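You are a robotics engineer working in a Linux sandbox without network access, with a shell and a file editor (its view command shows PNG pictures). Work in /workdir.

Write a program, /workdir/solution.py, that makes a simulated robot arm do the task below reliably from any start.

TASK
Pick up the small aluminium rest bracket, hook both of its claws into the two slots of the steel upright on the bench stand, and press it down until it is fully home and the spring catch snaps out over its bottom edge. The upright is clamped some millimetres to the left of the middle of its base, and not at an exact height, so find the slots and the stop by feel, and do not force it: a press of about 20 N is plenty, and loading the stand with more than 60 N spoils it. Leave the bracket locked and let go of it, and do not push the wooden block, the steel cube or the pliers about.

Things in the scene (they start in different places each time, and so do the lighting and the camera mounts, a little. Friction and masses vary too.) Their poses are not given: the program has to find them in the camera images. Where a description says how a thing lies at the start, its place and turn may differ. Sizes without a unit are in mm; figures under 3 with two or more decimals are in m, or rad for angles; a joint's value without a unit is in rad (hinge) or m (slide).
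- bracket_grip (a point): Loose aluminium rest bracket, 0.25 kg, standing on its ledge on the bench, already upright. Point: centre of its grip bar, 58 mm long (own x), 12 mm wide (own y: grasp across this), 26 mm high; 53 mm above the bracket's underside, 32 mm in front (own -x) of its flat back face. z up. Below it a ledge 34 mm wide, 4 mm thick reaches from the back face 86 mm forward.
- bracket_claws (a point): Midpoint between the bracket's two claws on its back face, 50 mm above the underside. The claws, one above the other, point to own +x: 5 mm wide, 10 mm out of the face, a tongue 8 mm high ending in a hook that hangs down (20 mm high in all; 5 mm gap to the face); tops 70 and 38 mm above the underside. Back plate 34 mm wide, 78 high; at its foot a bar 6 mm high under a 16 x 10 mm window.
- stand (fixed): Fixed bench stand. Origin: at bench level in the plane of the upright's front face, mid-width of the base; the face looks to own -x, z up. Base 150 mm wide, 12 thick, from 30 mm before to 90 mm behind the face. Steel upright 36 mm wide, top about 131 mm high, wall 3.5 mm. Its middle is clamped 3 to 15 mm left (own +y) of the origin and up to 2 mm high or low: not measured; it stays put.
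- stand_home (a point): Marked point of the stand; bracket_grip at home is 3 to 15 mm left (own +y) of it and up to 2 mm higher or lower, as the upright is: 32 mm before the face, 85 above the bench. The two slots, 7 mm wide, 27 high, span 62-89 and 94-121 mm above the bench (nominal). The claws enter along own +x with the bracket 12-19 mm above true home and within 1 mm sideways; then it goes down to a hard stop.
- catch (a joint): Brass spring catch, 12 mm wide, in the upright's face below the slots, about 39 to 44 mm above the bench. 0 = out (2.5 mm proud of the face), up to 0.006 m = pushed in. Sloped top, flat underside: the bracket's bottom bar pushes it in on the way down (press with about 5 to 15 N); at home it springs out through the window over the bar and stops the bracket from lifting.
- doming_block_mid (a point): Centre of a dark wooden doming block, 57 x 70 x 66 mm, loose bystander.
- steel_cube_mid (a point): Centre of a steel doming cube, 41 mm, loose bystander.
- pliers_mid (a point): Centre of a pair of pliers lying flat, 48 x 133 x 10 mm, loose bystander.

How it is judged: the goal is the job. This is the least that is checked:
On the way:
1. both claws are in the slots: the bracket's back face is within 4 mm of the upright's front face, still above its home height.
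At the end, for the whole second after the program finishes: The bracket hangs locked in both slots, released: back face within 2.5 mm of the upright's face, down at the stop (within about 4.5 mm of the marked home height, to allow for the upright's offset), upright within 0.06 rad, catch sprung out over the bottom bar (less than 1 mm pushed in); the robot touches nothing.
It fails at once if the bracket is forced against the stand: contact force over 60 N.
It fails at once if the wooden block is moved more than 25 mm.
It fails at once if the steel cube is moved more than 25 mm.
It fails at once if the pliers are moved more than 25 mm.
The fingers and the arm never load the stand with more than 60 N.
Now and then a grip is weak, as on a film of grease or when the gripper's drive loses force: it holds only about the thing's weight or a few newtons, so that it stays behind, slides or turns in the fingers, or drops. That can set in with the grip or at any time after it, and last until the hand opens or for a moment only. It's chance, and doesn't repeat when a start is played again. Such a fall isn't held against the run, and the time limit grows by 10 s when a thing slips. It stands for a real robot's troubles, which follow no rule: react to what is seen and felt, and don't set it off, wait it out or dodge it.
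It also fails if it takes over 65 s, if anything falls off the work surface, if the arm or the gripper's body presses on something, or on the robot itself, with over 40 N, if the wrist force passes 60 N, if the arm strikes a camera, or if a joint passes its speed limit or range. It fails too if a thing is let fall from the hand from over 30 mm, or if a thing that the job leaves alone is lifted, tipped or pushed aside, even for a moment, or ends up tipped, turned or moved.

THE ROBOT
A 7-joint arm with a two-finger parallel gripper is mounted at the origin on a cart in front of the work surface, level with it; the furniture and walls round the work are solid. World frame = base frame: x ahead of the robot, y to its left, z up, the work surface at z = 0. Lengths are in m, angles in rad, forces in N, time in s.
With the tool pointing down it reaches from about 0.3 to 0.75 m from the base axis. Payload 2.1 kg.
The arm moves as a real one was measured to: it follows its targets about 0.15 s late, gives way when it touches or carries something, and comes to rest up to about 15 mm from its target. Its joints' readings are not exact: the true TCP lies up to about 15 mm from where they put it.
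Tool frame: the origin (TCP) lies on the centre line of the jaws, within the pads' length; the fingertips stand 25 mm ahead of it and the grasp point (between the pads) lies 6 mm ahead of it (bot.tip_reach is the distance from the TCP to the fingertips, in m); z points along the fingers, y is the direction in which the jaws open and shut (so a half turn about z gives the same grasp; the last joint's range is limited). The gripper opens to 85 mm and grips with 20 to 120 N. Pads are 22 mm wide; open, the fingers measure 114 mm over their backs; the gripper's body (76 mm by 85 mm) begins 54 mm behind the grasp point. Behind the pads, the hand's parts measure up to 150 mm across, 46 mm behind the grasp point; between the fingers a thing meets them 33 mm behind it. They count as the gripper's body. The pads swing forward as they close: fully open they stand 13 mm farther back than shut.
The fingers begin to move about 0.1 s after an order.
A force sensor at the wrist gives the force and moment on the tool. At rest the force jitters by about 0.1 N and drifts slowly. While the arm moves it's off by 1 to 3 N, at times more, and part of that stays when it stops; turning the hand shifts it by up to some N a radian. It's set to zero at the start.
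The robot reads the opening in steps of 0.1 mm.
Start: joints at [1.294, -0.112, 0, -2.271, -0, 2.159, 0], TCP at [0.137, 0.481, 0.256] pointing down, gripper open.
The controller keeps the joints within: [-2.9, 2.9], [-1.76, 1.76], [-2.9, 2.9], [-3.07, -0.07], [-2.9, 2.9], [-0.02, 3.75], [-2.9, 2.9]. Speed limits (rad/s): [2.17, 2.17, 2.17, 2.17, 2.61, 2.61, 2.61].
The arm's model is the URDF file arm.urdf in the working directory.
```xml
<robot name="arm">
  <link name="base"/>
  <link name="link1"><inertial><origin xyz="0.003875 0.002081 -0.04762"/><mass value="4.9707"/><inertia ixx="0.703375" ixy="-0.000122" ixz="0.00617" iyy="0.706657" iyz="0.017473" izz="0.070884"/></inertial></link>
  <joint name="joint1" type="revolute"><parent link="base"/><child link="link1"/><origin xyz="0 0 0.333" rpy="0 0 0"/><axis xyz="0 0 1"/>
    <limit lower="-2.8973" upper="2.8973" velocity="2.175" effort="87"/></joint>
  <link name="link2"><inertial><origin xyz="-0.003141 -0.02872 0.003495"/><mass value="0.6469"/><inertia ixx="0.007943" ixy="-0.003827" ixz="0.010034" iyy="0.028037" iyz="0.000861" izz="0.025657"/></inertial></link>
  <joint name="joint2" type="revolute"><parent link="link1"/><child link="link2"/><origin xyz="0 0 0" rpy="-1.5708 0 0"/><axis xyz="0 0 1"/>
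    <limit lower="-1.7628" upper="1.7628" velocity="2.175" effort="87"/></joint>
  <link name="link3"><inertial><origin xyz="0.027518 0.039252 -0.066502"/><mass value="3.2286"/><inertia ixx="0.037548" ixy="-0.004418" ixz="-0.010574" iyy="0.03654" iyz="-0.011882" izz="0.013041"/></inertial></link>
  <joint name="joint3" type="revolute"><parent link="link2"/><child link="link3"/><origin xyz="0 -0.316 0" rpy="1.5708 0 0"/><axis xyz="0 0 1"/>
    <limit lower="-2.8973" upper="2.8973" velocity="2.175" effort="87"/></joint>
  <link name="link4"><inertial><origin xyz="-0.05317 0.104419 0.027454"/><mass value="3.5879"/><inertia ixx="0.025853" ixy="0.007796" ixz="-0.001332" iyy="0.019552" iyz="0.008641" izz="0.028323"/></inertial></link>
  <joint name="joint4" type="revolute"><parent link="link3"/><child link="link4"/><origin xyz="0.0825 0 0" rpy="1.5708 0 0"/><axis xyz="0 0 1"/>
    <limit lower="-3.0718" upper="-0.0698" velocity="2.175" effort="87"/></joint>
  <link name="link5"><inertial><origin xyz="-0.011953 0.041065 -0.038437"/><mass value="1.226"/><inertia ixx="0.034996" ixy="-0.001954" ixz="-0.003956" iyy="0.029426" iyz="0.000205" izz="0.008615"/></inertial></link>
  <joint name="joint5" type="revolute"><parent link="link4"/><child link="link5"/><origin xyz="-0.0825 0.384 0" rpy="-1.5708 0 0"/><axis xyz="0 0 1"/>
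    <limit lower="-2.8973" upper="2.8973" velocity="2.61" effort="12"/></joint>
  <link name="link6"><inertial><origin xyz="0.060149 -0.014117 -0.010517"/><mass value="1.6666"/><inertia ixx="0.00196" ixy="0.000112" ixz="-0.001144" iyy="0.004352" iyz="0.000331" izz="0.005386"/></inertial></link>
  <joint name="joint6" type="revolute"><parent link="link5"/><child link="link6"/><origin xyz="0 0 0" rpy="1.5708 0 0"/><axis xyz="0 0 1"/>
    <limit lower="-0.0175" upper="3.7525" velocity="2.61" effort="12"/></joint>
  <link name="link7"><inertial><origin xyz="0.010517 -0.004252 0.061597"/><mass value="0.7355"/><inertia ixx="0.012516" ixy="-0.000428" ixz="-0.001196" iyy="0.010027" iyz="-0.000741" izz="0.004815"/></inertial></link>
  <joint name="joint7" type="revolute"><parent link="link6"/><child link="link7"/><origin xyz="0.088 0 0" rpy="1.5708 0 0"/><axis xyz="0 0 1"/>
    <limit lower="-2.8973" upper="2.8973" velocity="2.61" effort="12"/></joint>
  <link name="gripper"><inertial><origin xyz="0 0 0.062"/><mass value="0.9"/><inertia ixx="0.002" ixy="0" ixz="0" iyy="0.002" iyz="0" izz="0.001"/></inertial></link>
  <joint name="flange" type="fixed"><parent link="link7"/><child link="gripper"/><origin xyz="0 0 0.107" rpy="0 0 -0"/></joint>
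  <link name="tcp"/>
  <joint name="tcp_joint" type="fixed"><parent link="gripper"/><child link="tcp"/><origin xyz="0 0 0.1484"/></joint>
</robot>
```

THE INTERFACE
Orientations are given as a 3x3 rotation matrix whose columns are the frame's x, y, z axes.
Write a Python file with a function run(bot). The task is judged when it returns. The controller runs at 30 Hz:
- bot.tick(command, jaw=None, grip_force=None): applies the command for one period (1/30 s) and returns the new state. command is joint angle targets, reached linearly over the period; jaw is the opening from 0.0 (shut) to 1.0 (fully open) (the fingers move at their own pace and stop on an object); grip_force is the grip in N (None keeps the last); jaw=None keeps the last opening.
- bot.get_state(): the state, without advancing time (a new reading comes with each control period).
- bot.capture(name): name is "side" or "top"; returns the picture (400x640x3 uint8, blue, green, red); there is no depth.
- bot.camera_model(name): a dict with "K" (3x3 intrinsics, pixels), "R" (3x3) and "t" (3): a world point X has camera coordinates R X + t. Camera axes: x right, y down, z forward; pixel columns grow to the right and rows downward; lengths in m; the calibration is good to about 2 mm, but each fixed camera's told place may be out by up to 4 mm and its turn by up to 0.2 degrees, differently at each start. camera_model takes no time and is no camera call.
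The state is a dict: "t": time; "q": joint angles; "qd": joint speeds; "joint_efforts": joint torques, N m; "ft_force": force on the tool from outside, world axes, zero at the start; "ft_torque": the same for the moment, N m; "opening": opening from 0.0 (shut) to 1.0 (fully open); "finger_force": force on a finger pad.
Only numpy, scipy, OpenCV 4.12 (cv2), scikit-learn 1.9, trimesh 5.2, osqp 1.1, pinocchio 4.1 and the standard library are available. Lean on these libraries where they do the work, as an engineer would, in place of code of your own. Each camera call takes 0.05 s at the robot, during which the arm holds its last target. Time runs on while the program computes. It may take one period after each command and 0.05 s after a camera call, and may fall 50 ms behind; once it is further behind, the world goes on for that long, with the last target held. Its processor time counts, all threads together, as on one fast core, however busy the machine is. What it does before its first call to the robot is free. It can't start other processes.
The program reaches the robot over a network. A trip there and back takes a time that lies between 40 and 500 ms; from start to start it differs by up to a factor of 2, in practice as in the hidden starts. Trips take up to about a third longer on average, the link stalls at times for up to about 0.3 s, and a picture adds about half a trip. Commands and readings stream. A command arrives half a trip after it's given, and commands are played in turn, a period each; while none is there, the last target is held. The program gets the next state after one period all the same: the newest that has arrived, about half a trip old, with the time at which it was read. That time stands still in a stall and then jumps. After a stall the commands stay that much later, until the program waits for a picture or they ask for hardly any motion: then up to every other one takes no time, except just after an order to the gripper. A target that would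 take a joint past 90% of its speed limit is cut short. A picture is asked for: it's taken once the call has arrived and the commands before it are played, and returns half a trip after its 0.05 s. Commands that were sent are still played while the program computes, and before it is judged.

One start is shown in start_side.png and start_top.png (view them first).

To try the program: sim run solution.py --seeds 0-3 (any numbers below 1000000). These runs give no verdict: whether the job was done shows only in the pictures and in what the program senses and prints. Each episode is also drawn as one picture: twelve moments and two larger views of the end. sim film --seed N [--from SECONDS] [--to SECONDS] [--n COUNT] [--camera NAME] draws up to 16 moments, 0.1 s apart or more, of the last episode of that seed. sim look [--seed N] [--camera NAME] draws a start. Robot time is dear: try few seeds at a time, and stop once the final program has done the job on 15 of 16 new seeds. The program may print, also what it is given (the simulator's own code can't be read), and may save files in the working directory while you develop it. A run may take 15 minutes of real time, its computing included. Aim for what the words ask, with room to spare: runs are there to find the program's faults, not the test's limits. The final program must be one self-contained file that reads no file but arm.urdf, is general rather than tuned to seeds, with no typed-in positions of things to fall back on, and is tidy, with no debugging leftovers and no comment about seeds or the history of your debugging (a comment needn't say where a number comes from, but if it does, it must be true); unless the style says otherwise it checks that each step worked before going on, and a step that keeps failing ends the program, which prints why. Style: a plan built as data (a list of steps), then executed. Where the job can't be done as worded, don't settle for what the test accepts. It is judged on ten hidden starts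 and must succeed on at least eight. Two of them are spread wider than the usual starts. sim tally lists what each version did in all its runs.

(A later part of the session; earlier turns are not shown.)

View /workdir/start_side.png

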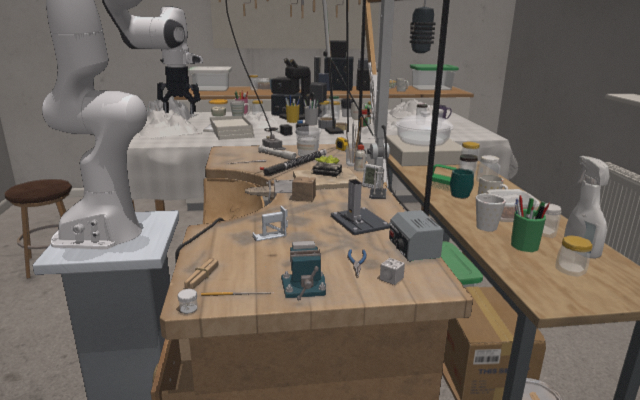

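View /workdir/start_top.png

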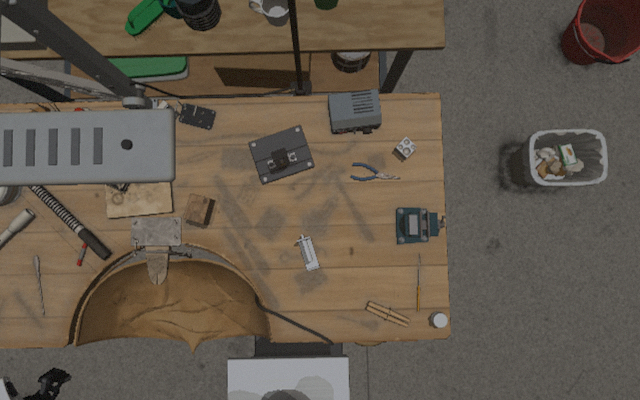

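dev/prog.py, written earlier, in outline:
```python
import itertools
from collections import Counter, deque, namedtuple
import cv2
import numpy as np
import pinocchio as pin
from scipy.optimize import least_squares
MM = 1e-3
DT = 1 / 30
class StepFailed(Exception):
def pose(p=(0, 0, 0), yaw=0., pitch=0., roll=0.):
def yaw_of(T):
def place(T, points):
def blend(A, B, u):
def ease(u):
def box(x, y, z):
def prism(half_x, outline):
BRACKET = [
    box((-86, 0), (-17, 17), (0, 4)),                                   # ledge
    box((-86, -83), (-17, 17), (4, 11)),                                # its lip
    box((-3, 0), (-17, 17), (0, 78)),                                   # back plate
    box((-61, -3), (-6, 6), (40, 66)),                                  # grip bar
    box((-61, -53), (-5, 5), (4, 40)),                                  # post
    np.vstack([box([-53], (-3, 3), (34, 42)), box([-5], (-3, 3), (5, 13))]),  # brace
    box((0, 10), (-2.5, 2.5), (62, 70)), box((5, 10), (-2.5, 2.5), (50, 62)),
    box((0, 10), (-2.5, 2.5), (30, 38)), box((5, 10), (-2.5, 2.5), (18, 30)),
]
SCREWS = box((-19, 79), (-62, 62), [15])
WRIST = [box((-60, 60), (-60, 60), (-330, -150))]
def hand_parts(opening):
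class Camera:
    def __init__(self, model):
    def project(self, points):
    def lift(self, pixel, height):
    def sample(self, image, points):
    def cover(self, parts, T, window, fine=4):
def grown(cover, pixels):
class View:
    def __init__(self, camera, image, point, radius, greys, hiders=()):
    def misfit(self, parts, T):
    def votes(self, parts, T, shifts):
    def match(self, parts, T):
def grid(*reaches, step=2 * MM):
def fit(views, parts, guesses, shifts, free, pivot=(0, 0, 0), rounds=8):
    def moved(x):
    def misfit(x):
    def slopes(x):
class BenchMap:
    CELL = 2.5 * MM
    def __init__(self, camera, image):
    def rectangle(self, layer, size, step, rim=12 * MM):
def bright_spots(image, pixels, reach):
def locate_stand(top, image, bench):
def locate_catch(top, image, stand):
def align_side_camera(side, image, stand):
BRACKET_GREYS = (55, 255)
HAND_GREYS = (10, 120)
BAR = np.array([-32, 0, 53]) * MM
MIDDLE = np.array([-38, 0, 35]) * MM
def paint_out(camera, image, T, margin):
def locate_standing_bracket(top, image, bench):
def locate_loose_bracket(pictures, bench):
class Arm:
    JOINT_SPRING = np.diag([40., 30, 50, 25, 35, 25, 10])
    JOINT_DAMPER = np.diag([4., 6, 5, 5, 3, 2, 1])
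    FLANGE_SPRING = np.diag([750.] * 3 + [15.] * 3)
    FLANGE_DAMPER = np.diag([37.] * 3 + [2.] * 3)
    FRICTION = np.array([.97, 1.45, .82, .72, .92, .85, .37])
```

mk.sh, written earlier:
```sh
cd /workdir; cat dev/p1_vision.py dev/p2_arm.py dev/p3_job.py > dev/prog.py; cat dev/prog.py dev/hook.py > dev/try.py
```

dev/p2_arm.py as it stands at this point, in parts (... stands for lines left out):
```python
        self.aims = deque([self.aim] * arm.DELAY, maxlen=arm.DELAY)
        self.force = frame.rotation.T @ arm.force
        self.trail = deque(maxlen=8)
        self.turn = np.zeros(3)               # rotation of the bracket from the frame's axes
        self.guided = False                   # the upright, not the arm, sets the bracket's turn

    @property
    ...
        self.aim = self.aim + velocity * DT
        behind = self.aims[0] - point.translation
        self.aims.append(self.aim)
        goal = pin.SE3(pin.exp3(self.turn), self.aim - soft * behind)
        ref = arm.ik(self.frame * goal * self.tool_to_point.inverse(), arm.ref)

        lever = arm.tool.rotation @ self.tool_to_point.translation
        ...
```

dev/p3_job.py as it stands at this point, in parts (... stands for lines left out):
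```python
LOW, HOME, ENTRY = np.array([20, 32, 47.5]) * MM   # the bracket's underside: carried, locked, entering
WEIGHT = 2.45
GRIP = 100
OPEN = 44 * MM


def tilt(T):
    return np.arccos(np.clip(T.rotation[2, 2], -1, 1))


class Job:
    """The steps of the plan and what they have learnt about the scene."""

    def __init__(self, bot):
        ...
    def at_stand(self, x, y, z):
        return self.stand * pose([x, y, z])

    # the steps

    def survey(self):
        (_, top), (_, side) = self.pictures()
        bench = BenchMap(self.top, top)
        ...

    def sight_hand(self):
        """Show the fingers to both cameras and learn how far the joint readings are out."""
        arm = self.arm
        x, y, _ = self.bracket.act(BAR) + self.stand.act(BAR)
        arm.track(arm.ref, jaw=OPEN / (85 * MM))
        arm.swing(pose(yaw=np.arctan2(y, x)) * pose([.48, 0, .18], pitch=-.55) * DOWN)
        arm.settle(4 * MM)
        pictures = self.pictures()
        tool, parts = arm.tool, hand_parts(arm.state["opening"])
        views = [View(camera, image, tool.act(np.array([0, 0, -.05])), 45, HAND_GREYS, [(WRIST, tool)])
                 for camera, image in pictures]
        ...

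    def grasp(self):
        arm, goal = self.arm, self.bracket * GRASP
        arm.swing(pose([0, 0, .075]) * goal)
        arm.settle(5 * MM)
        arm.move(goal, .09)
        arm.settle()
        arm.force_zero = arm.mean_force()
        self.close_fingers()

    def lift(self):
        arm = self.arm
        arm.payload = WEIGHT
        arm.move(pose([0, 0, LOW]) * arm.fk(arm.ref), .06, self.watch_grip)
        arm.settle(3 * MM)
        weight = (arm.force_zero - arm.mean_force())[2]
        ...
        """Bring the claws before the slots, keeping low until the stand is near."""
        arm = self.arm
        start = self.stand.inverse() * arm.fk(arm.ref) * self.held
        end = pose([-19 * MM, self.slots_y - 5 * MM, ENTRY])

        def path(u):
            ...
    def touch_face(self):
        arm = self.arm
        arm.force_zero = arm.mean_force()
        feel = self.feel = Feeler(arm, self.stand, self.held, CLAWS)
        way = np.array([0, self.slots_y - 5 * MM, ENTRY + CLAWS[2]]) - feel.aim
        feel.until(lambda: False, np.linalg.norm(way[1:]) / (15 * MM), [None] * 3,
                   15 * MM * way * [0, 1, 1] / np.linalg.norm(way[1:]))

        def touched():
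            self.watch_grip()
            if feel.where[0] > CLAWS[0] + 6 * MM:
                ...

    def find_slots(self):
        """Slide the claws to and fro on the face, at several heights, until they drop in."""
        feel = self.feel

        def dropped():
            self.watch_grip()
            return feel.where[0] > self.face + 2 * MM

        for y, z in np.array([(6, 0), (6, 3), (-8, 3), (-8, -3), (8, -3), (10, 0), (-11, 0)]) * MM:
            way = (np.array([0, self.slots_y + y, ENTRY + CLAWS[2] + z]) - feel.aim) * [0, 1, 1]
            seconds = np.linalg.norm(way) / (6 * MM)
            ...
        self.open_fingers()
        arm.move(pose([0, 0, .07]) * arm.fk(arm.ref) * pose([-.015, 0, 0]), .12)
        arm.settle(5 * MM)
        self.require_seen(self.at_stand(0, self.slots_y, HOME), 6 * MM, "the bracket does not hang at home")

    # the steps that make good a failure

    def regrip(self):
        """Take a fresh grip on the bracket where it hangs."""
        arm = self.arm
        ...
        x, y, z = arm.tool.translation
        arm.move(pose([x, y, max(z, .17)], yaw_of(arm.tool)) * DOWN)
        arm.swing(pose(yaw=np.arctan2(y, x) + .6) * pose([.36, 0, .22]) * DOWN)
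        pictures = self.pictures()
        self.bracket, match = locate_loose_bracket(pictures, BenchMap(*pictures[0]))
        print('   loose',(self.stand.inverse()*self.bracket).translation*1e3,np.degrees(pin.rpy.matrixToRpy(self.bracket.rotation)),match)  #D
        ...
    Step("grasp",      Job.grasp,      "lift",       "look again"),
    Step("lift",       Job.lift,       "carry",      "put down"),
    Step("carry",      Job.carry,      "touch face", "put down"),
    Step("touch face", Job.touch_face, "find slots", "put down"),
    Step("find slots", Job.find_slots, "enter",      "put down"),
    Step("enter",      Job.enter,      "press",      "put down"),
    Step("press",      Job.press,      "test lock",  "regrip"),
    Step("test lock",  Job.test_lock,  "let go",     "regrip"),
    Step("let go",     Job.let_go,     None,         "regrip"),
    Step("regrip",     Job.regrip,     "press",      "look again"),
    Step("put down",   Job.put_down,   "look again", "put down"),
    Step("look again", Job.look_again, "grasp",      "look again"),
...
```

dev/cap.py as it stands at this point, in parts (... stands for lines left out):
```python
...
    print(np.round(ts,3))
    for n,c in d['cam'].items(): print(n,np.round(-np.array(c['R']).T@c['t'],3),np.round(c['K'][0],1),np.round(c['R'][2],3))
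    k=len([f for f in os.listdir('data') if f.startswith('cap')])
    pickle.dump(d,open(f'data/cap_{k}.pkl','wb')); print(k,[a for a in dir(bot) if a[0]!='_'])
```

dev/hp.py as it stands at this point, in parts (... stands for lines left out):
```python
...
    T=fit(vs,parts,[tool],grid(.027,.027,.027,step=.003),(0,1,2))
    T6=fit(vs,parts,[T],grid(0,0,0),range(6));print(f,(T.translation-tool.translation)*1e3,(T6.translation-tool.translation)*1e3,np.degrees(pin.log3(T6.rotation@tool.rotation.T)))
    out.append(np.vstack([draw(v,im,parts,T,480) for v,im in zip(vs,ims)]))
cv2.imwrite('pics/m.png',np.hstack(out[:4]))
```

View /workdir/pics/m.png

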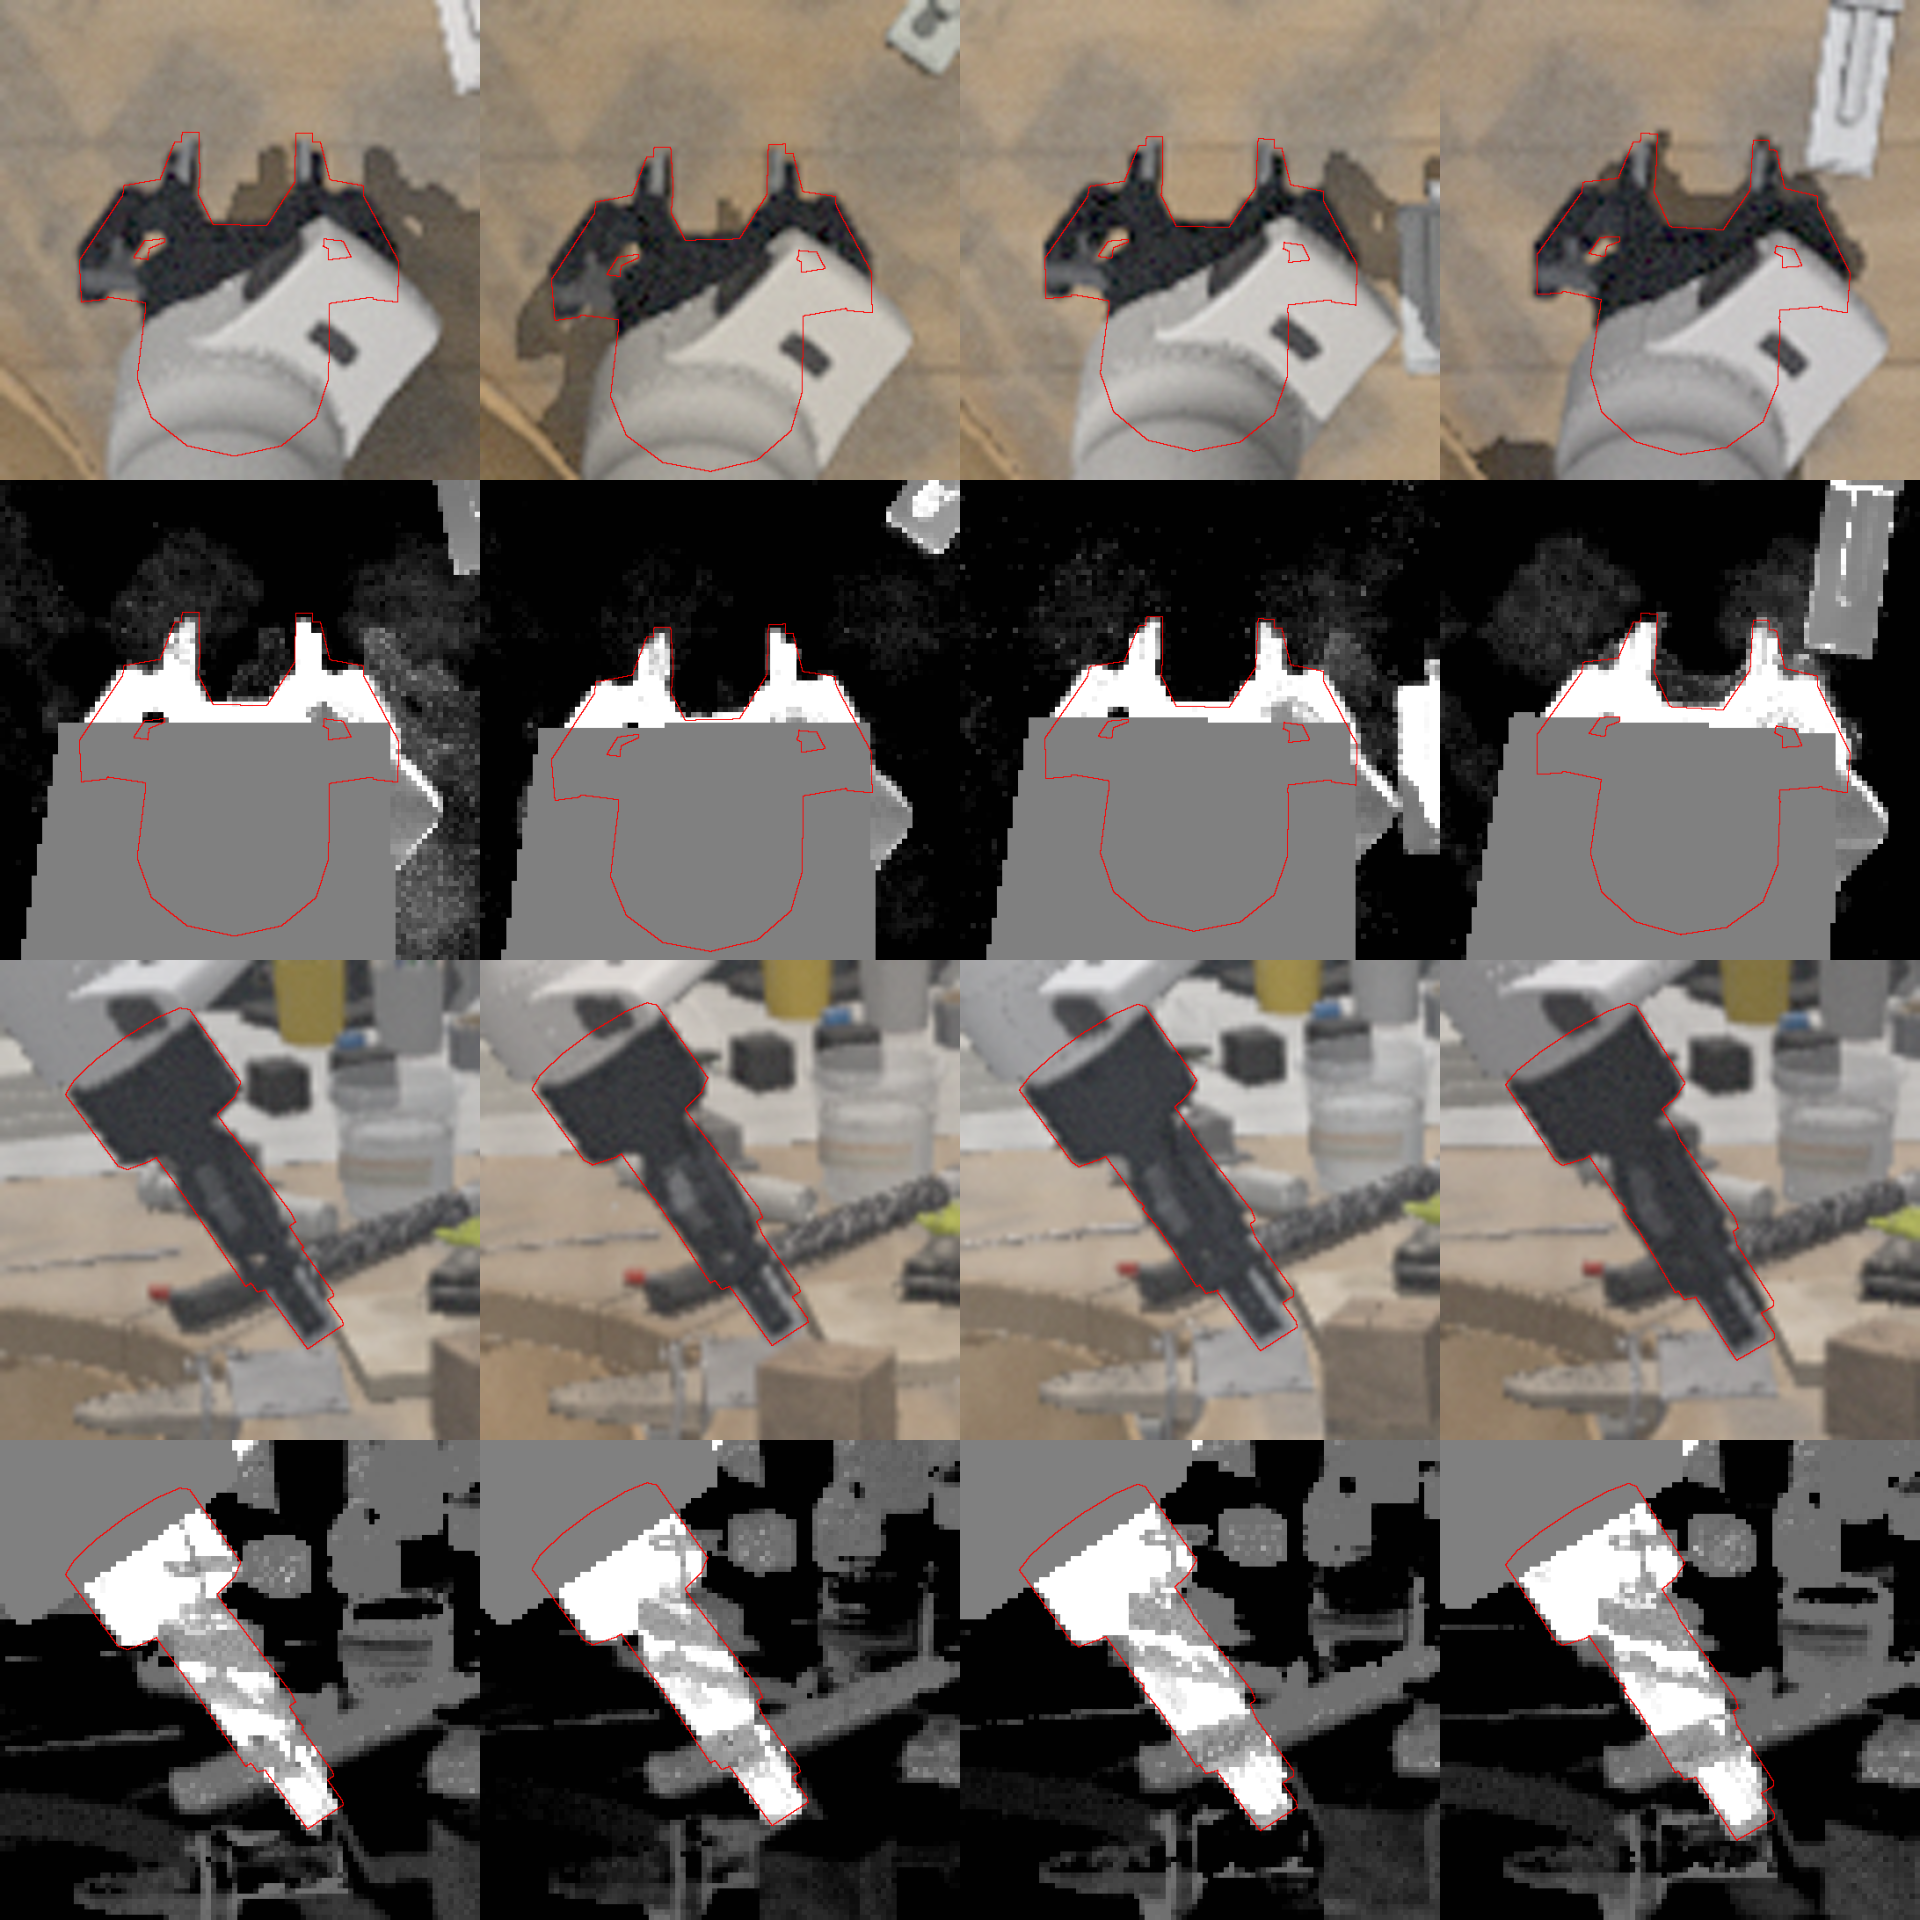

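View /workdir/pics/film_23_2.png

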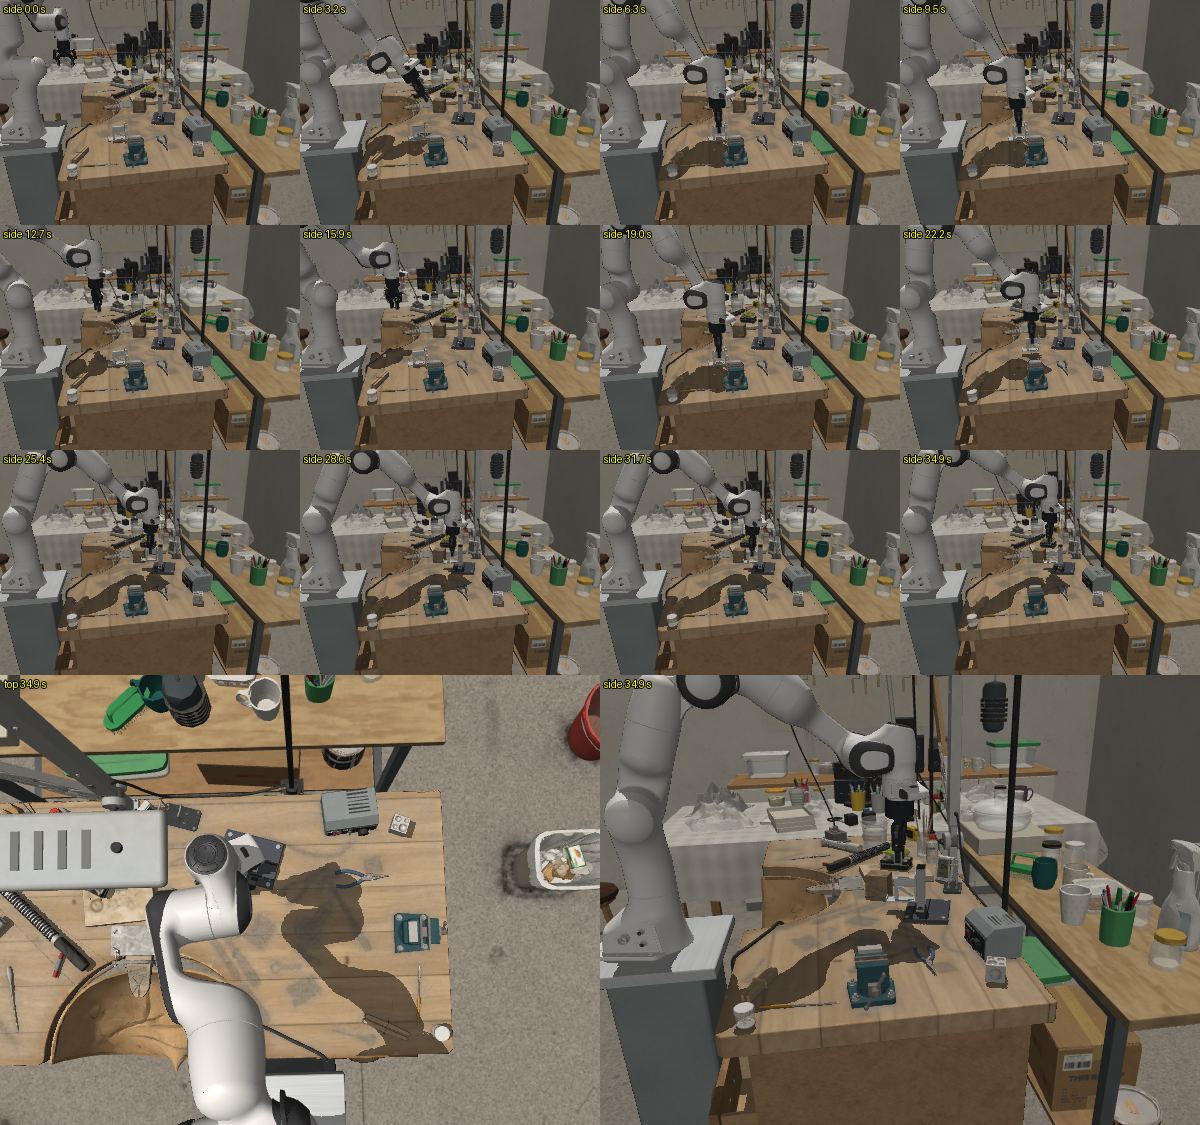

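```bash
cd /workdir; python3 - <<'E'
s=open('dev/p2_arm.py').read()
s+='''
    def glide(self, to, speed, push, done=lambda: False):
        """Move the position axes in a straight line to a point; tells whether done() stopped it."""
        way = (to - self.aim) * [force is None for force in push]
        seconds = DT * np.ceil(np.linalg.norm(way) / speed / DT + 1e-6)
        return self.until(done, seconds - DT / 2, push, way / seconds)
'''
s=s.replace('''        self.turn = np.zeros(3)               # rotation of the bracket from the frame's axes
''','''        self.roll = self.aim_roll = 0.        # of the bracket, about the frame's x
''')
s=s.replace('''        goal = pin.SE3(pin.exp3(self.turn), self.aim - soft * behind)
''','''        self.roll += np.clip(self.aim_roll - self.roll, -.05 * DT, .05 * DT)
        goal = pose(self.aim - soft * behind, roll=self.roll)
''')
open('dev/p2_arm.py','w').write(s)

s=open('dev/p3_job.py').read()
def sub(a,b,new):
    global s
    i=s.index(a);j=s.index(b,i);s=s[:i]+new+s[j:]
s=s.replace("pose([.48, 0, .18], pitch","pose([.48, 0, .19], pitch")
s=s.replace('''        arm.swing(pose([0, 0, .075]) * goal)
        arm.settle(5 * MM)
        arm.move(goal, .09)
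''','''        arm.swing(pose([0, 0, CLEAR - goal.translation[2]]) * goal)
        arm.move(goal, .11)
''')
s=s.replace("OPEN = 44 * MM\n","""OPEN = 44 * MM
CLEAR = .175                                  # tool height at which the fingers pass over the upright
FREE = (None, None, None)

# The search on the upright's face: corners of the path, as left and up of the
# best guess (mm), each with the roll (degrees) at which the claws slide there.
SEARCH = [(-8, 0, 0), (7, 0, 0), (7, 3, 0), (-10, 3, 0), (-10, -3, 0), (10, -3, 0),
          (10, 1, 1.4), (-10, 1, 1.4), (10, 1, -1.4)]
""")
s=s.replace("end = pose([-19 * MM, self.slots_y - 5 * MM, ENTRY])","end = pose(self.search_point(SEARCH[0]) - CLAWS - [19 * MM, 0, 0])")
s=s.replace('''    # the steps

''','''    def search_point(self, corner):
        return CLAWS + [0, self.slots_y + corner[0] * MM, ENTRY + corner[1] * MM]

    # the steps

''',1)
sub("        way = np.array([0, self.slots_y - 5","        def touched",'''        feel.glide(self.search_point(SEARCH[0]) - [16 * MM, 0, 0], 15 * MM, FREE)

''')
sub("        for y, z in np.array([(6","    def press",'''        for corner in SEARCH[1:]:
            feel.aim_roll = np.radians(corner[2])
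            if feel.glide(self.search_point(corner), 7 * MM, (6, None, None), dropped):
                print('   found', (feel.where - CLAWS) * 1e3, feel.force, corner)  #D
                return
        raise StepFailed("the claws found no slots")

    def enter(self):
        """Push the claws in, rocking the bracket a little if they bind, until it lies on the face."""
        feel = self.feel

        def seated():
            self.watch_grip()
            return feel.where[0] > self.face + 8.5 * MM and feel.force[0] > 6

        for rock, seconds in ((0, 2), (1.3, 1), (-2.6, 1.5)):
            feel.aim_roll += np.radians(rock)
            if feel.until(seated, seconds, (9, 0, None)):
                break
        else:
            raise StepFailed("the claws stuck part way in")
        print('   entered', (feel.where - CLAWS) * 1e3, feel.force)  #D
        _, y, z = feel.where - CLAWS
        self.require_seen(self.at_stand(0, y, z), 4.5 * MM, "the back face is not on the upright")

''')
s=s.replace('''        feel = self.feel
        feel.guided = True
''','''        feel = self.feel
        feel.guided = True
''')
s=s.replace('''        arm = self.arm
        self.unload()
        self.open_fingers()
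        arm.move(pose([0, 0, .07])''','''        arm, y = self.arm, self.feel.where[1]
        self.unload()
        self.open_fingers()
        arm.move(pose([0, 0, .07])''').replace("self.at_stand(0, self.slots_y, HOME), 6","self.at_stand(0, y, HOME), 6")
sub("    def regrip","        pictures = self.pictures()\n        self.bracket, match",'''    def on_upright(self, y):
        """Height of the bracket if it is seen with its claws through the upright's wall."""
        seen = self.sight_bracket(self.at_stand(0, y, HOME + 8 * MM))
        if seen is not None:
            x, _, z = (self.stand.inverse() * seen).act(CLAWS) - CLAWS
            if abs(x) < 4 * MM and HOME - 6 * MM < z < ENTRY + 7 * MM and tilt(seen) < .07:
                return z
        raise StepFailed("the bracket is not on the upright")

    def regrip(self):
        """Let the bracket hang by its claws and take a fresh grip on it."""
        arm, feel, y = self.arm, self.feel, self.feel.where[1]
        if self.on_upright(y) > HOME + 6 * MM and arm.payload:
            floor = feel.where[2] - 12 * MM
            feel.until(lambda: feel.force[2] < -5 or feel.where[2] < floor, 2, (3, 0, -8))
        if arm.payload:
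            self.unload()
        self.open_fingers()
        arm.move(self.at_stand(0, y, self.on_upright(y)) * GRASP, .08)
        arm.settle()
        arm.force_zero = arm.mean_force() - [0, 0, WEIGHT]
        self.close_fingers()
        arm.payload = WEIGHT
        self.feel = Feeler(arm, self.stand, self.held, CLAWS)

    def put_down(self):
        """Stand whatever is still in the fingers on the bench, clear of the base, and open them."""
        arm = self.arm
        if arm.payload and arm.gap > 5 * MM:
            tool = arm.fk(arm.ref)
            x, y, _ = (self.stand.inverse() * tool * self.held).translation
            if x > -.048 and abs(y) < .11:
                arm.move(pose(self.stand.rotation @ [-.05 - x, 0, 0]) * tool, .06)
            seen = self.sight_bracket(arm.tool * self.held)
            if seen is not None and tilt(seen) > .1:
                level = pose(seen.act(BAR), yaw_of(seen)) * pose(-BAR)
                arm.move(level * seen.inverse() * arm.tool)
            feel = Feeler(arm, arm.fk(arm.ref) * self.held, self.held, BAR)
            hanging = feel.force[2]
            feel.until(lambda: feel.force[2] < hanging - 4.5 or arm.tool.translation[2] < .055,
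                       3, FREE, feel.frame.rotation.T @ [0, 0, -.035])
            arm.give_way()
        self.open_fingers()

    def look_again(self):
        """Draw the arm back, out of the cameras' way, and find the bracket afresh."""
        arm = self.arm
        self.open_fingers()
        tool = arm.fk(arm.ref)
        arm.move(pose([0, 0, max(CLEAR - tool.translation[2], 0)]) * tool)
        arm.swing(pose(yaw=.8) * pose([.35, 0, .22], yaw=-.8) * DOWN)
''')
s=s.replace('''    Step("touch face", Job.touch_face, "find slots", "put down"),
    Step("find slots", Job.find_slots, "enter",      "put down"),
    Step("enter",      Job.enter,      "press",      "put down"),''','''    Step("touch face", Job.touch_face, "find slots", "regrip"),
    Step("find slots", Job.find_slots, "enter",      "regrip"),
    Step("enter",      Job.enter,      "press",      "regrip"),''').replace('''"press",      "look again"),''','''"press",      "put down"),''')
open('dev/p3_job.py','w').write(s)
E
sh dev/mk.sh; cat > dev/blk.py <<'E'
import sys;sys.path.insert(0,'dev')
from prog import *
import pickle
out=[]
for k in range(16):
    d=pickle.load(open(f'data/cap_{k}.pkl','rb'));top=Camera(d['cam']['top']);it=np.float32(d['im']['top'][0]);S=locate_stand(top,it,BenchMap(top,it));c=locate_catch(top,it,S)
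    x,y=np.meshgrid(np.arange(100,-260,-1)*MM,np.arange(200,-280,-1)*MM,indexing='ij')
    a=np.uint8(np.clip(top.sample(it,place(S,np.dstack([x,y,x*0+.05])))*1.3,0,255));c=int(200-c*1e3)
    cv2.rectangle(a,(c-17,100),(c+17,205),(0,0,255));cv2.rectangle(a,(c-17,150),(c+17,236),(0,255,0));cv2.rectangle(a,(c-36,171),(c+36,193),(255,0,0));out.append(a)
cv2.imwrite('pics/m.png',np.vstack([np.hstack(out[i:i+4]) for i in range(0,16,4)]))
E
python3 dev/blk.py; time sim run dev/try.py --seeds 4-11 | grep -v -e '-- ' -e printed -e drawn
```

View /workdir/pics/m.png

```text
seed 4: ran (23.1 s, 0.17 s of it while the program computed)
  peaks (forces smoothed over 0.04 s; joint_speed as a share of its limit): {'wrist_N': 15.77, 'joint_speed': 0.52}
       stand [0.58 0.02 0.  ] -17 bracket [ 0.5  -0.05  0.  ] 10 catch 9.000000000000002
       hand [-6.43 -0.93 -5.16] [0.9  0.83]
       gap 10.311475409836065 99.50528740882874
       weight 2.829854088572886
       seen [-2.64 -0.    0.07] -0.1 0.88 at [-21.88   2.13  47.81]
       touch [-9.17  0.95 46.98]
       found [-6.75  6.73 48.94] [1.27 0.17 0.41] (7, 0, 0)
       entered [ 1.05  7.65 46.04] [ 6.22 -0.03  0.95]
       seen [ 0.74 -0.   -0.34] 0.23 0.85 at [ 0.7   7.65 45.56]
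       pressed [ 0.53  6.94 32.44] [  4.87   0.05 -17.06]
       pulled [ 0.6   6.99 34.7 ] [ 0.46 -0.02  5.8 ]
       again [ 0.54  6.95 33.01] [ 2.08 -0.04 -6.4 ]
       seen [-0.48 -0.    0.17] -1.77 0.89 at [-0.25  6.95 33.23]
    The bracket is locked on the upright and released.
    data/log_28155.pkl
seed 5: ran (22.83 s, 0.18 s of it while the program computed)
  peaks (forces smoothed over 0.04 s; joint_speed as a share of its limit): {'wrist_N': 15.76, 'joint_speed': 0.52}
       stand [0.71 0.   0.  ] -9 bracket [ 0.58 -0.09  0.  ] 24 catch 3.0
       hand [-4.6  -0.46 -4.69] [0.88 0.92]
       gap 10.458782201405151 98.69003534317017
       weight 3.079813648392205
       seen [-2.63 -0.    0.03] 0.02 0.84 at [-22.72  -4.91  48.52]
       touch [-9.52 -4.87 47.25]
       found [-7.31  0.01 48.03] [1.52 0.45 0.72] (7, 0, 0)
       entered [ 0.65  1.35 46.79] [ 6.07  0.1  -0.07]
       seen [ 1.48  0.   -0.3 ] 1.17 0.86 at [ 1.31  1.35 45.8 ]
       pressed [ 0.23  1.1  32.57] [  5.06  -0.13 -17.11]
       pulled [ 0.22  1.45 35.22] [0.92 0.25 6.17]
       again [ 0.1   1.42 33.22] [ 1.37  0.03 -6.19]
       seen [ 0.44 -0.   -0.16] -0.62 0.88 at [ 0.52  1.42 32.21]
    The bracket is locked on the upright and released.
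    data/log_36645.pkl
seed 6: ran (25.27 s, 0.18 s of it while the program computed)
  peaks (forces smoothed over 0.04 s; joint_speed as a share of its limit): {'wrist_N': 16.89, 'joint_speed': 0.52}
       stand [0.62 0.02 0.  ] 15 bracket [ 0.53 -0.06  0.  ] 49 catch 4.500000000000001
       hand [-3.26 -2.78 -3.95] [0.78 0.93]
       gap 10.458782201405151 98.13836932182312
       weight 2.209840853784734
       seen [-4.19 -0.    1.91] 0.85 0.93 at [-24.01  -3.58  49.94]
       touch [-11.08  -3.41  47.03]
       found [-7.64  1.18 53.4 ] [1.41 1.5  0.44] (-10, 3, 0)
       entered [-0.9   0.84 51.85] [ 6.37 -0.06 -0.96]
       seen [-0.28  0.   -0.94] 1.13 0.92 at [-0.44  0.84 50.24]
       pressed [-1.39  0.86 34.13] [  4.78   0.11 -17.29]
       pulled [-1.77  1.07 36.56] [-0.05 -0.06  5.61]
       again [-1.42  0.96 34.67] [ 2.94 -0.19 -6.8 ]
       seen [-1.89  0.    1.77] -1.58 0.93 at [-1.68  0.96 34.71]
    The bracket is locked on the upright and released.
    data/log_38385.pkl
seed 7: ran (22.31 s, 0.17 s of it while the program computed)
  peaks (forces smoothed over 0.04 s; joint_speed as a share of its limit): {'wrist_N': 16.32, 'joint_speed': 0.51}
       stand [0.64 0.06 0.  ] -11 bracket [0.45 0.01 0.  ] 16 catch 6.0
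       hand [-1.98 -2.   -4.87] [0.92 0.87]
       gap 10.311475409836065 100.22258877754211
       weight 2.9641677917655866
       seen [-2.09 -0.   -0.61] 0.18 0.83 at [-21.2   -2.37  47.33]
       touch [-9.12 -2.04 47.04]
       found [-6.06  1.89 48.64] [2.28 0.54 0.32] (7, 0, 0)
       entered [ 0.91  2.86 46.63] [ 6.04  0.54 -0.13]
       seen [ 1.67 -0.   -0.77] 0.84 0.84 at [ 1.55  2.86 45.36]
       pressed [ 0.38  1.9  34.45] [  4.26   0.32 -17.23]
       pulled [ 0.44  1.92 37.01] [ 0.64 -0.13  5.85]
       again [ 0.49  1.9  35.15] [ 2.67  0.27 -6.02]
       seen [0.04 0.   1.58] -1.62 0.84 at [ 0.25  1.9  34.55]
    The bracket is locked on the upright and released.
    data/log_64502.pkl
seed 8: ran (22.63 s, 0.26 s of it while the program computed)
  peaks (forces smoothed over 0.04 s; joint_speed as a share of its limit): {'wrist_N': 15.96, 'joint_speed': 0.53}
       stand [ 0.59 -0.05  0.  ] 12 bracket [ 0.5  -0.24  0.  ] 1 catch 13.5
       hand [-4.45 -0.83 -1.21] [0.87 0.77]
       gap 10.606088992974238 98.3360767364502
       weight 2.487979423713919
       seen [-0.91 -0.    0.85] -0.01 0.88 at [-19.91   6.82  48.98]
       touch [-9.52  5.83 47.09]
       found [-5.53  9.31 47.85] [0.55 0.53 0.14] (7, 0, 0)
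       entered [ 0.66 10.61 47.17] [ 6.23 -0.1   0.35]
       seen [ 1.44 -0.   -0.58] 0.99 0.87 at [ 1.3  10.61 46.01]
       pressed [ 0.21 10.58 32.83] [  4.99  -0.02 -17.05]
       pulled [ 0.35 10.55 35.02] [0.62 0.05 5.58]
       again [ 0.19 10.56 33.36] [ 1.64 -0.04 -6.25]
       seen [-0.75  0.    0.61] -2.1 0.87 at [-0.48 10.56 33.86]
    The bracket is locked on the upright and released.
    data/log_49639.pkl
seed 9: ran (24.82 s, 0.12 s of it while the program computed)
  peaks (forces smoothed over 0.04 s; joint_speed as a share of its limit): {'wrist_N': 15.6, 'joint_speed': 0.51}
       stand [0.64 0.06 0.  ] 11 bracket [ 0.56 -0.06  0.  ] 14 catch 11.0
       hand [ 1.99  0.05 -4.07] [0.85 0.84]
       gap 10.458782201405151 98.785879611969
       weight 3.4446655169591613
       seen [0.26 0.   0.43] 0.88 0.89 at [-19.06   3.78  48.13]
       touch [-9.49  2.79 47.25]
       found [-6.51  7.75 52.75] [ 0.25 -0.24 -0.19] (-10, 3, 0)
       entered [ 0.63  7.18 51.31] [ 6.06 -0.12 -0.5 ]
       seen [ 0.14  0.   -0.06] 0.08 0.85 at [ 0.13  7.18 51.2 ]
       pressed [ 0.18  7.36 34.78] [  5.11   0.08 -17.04]
       pulled [ 0.45  7.33 36.94] [ 0.74 -0.02  5.55]
       again [ 0.24  7.35 35.24] [ 1.46 -0.12 -6.39]
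       seen [-0.73 -0.    2.85] -0.36 0.88 at [-0.68  7.35 35.06]
    The bracket is locked on the upright and released.
    data/log_20353.pkl
seed 10: ran (20.36 s, 1.18 s of it while the program computed)
  peaks (forces smoothed over 0.04 s; joint_speed as a share of its limit): {'wrist_N': 6.04, 'joint_speed': 0.52}
       stand [0.62 0.01 0.  ] -14 bracket [ 0.44 -0.07  0.  ] 22 catch 9.5
       hand [-4.01  0.37 -2.1 ] [0.78 0.68]
       gap 10.458782201405151 97.85057544708252
       weight 2.5158262361476327
    'carry' failed because the grip gave way; going on with 'put down'.
       seen [ 2.18 -0.    1.34] 0.8 0.9 at [-146.29 -114.34   21.42]
       loose [-495.99  171.4    20.03] [ -71.66   -9.76 -122.7 ] 0.9484321
    'look again' failed because the bracket has fallen over; going on with 'look again'.
       loose [-495.7   172.26    8.62] [ -71.28  -10.09 -123.07] 0.9505149
    'look again' failed because the bracket has fallen over; going on with 'look again'.
       loose [-496.14  172.51   19.14] [ -72.82   -9.46 -123.1 ] 0.94786525
    Giving up: 'look again' failed 3 times, last because the bracket has fallen over.
    data/log_66307.pkl
seed 11: ran (22.39 s, 0.18 s of it while the program computed)
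  peaks (forces smoothed over 0.04 s; joint_speed as a share of its limit): {'wrist_N': 15.81, 'joint_speed': 0.53}
       stand [ 0.53 -0.03  0.  ] -19 bracket [ 0.55 -0.25  0.  ] -12 catch 4.0
       hand [-9.54 -0.66 -1.63] [0.86 0.77]
       gap 10.606088992974238 98.56525540351868
       weight 2.831330368861109
       seen [ 0.31 -0.    2.34] -0.37 0.94 at [-19.31  -4.19  50.7 ]
       touch [-7.89 -3.79 47.01]
       found [-4.88  2.98 49.55] [1.31 0.17 0.52] (7, 0, 0)
       entered [ 2.28  3.8  46.01] [ 6.2  -0.02 -0.18]
       seen [ 1.98  0.   -0.08] 0.52 0.9 at [ 1.91  3.8  45.62]
       pressed [ 1.81  3.71 35.12] [  5.01   0.36 -17.05]
       pulled [ 1.94  3.71 37.14] [ 0.34 -0.3   5.78]
       again [ 1.82  3.67 35.54] [ 1.19 -0.18 -6.1 ]
       seen [ 1.13 -0.    2.37] -1.01 0.92 at [ 1.27  3.67 34.97]
    The bracket is locked on the upright and released.
    data/log_50924.pkl
8 run

real	1m57.965s
user	0m0.028s
sys	0m0.013s
```

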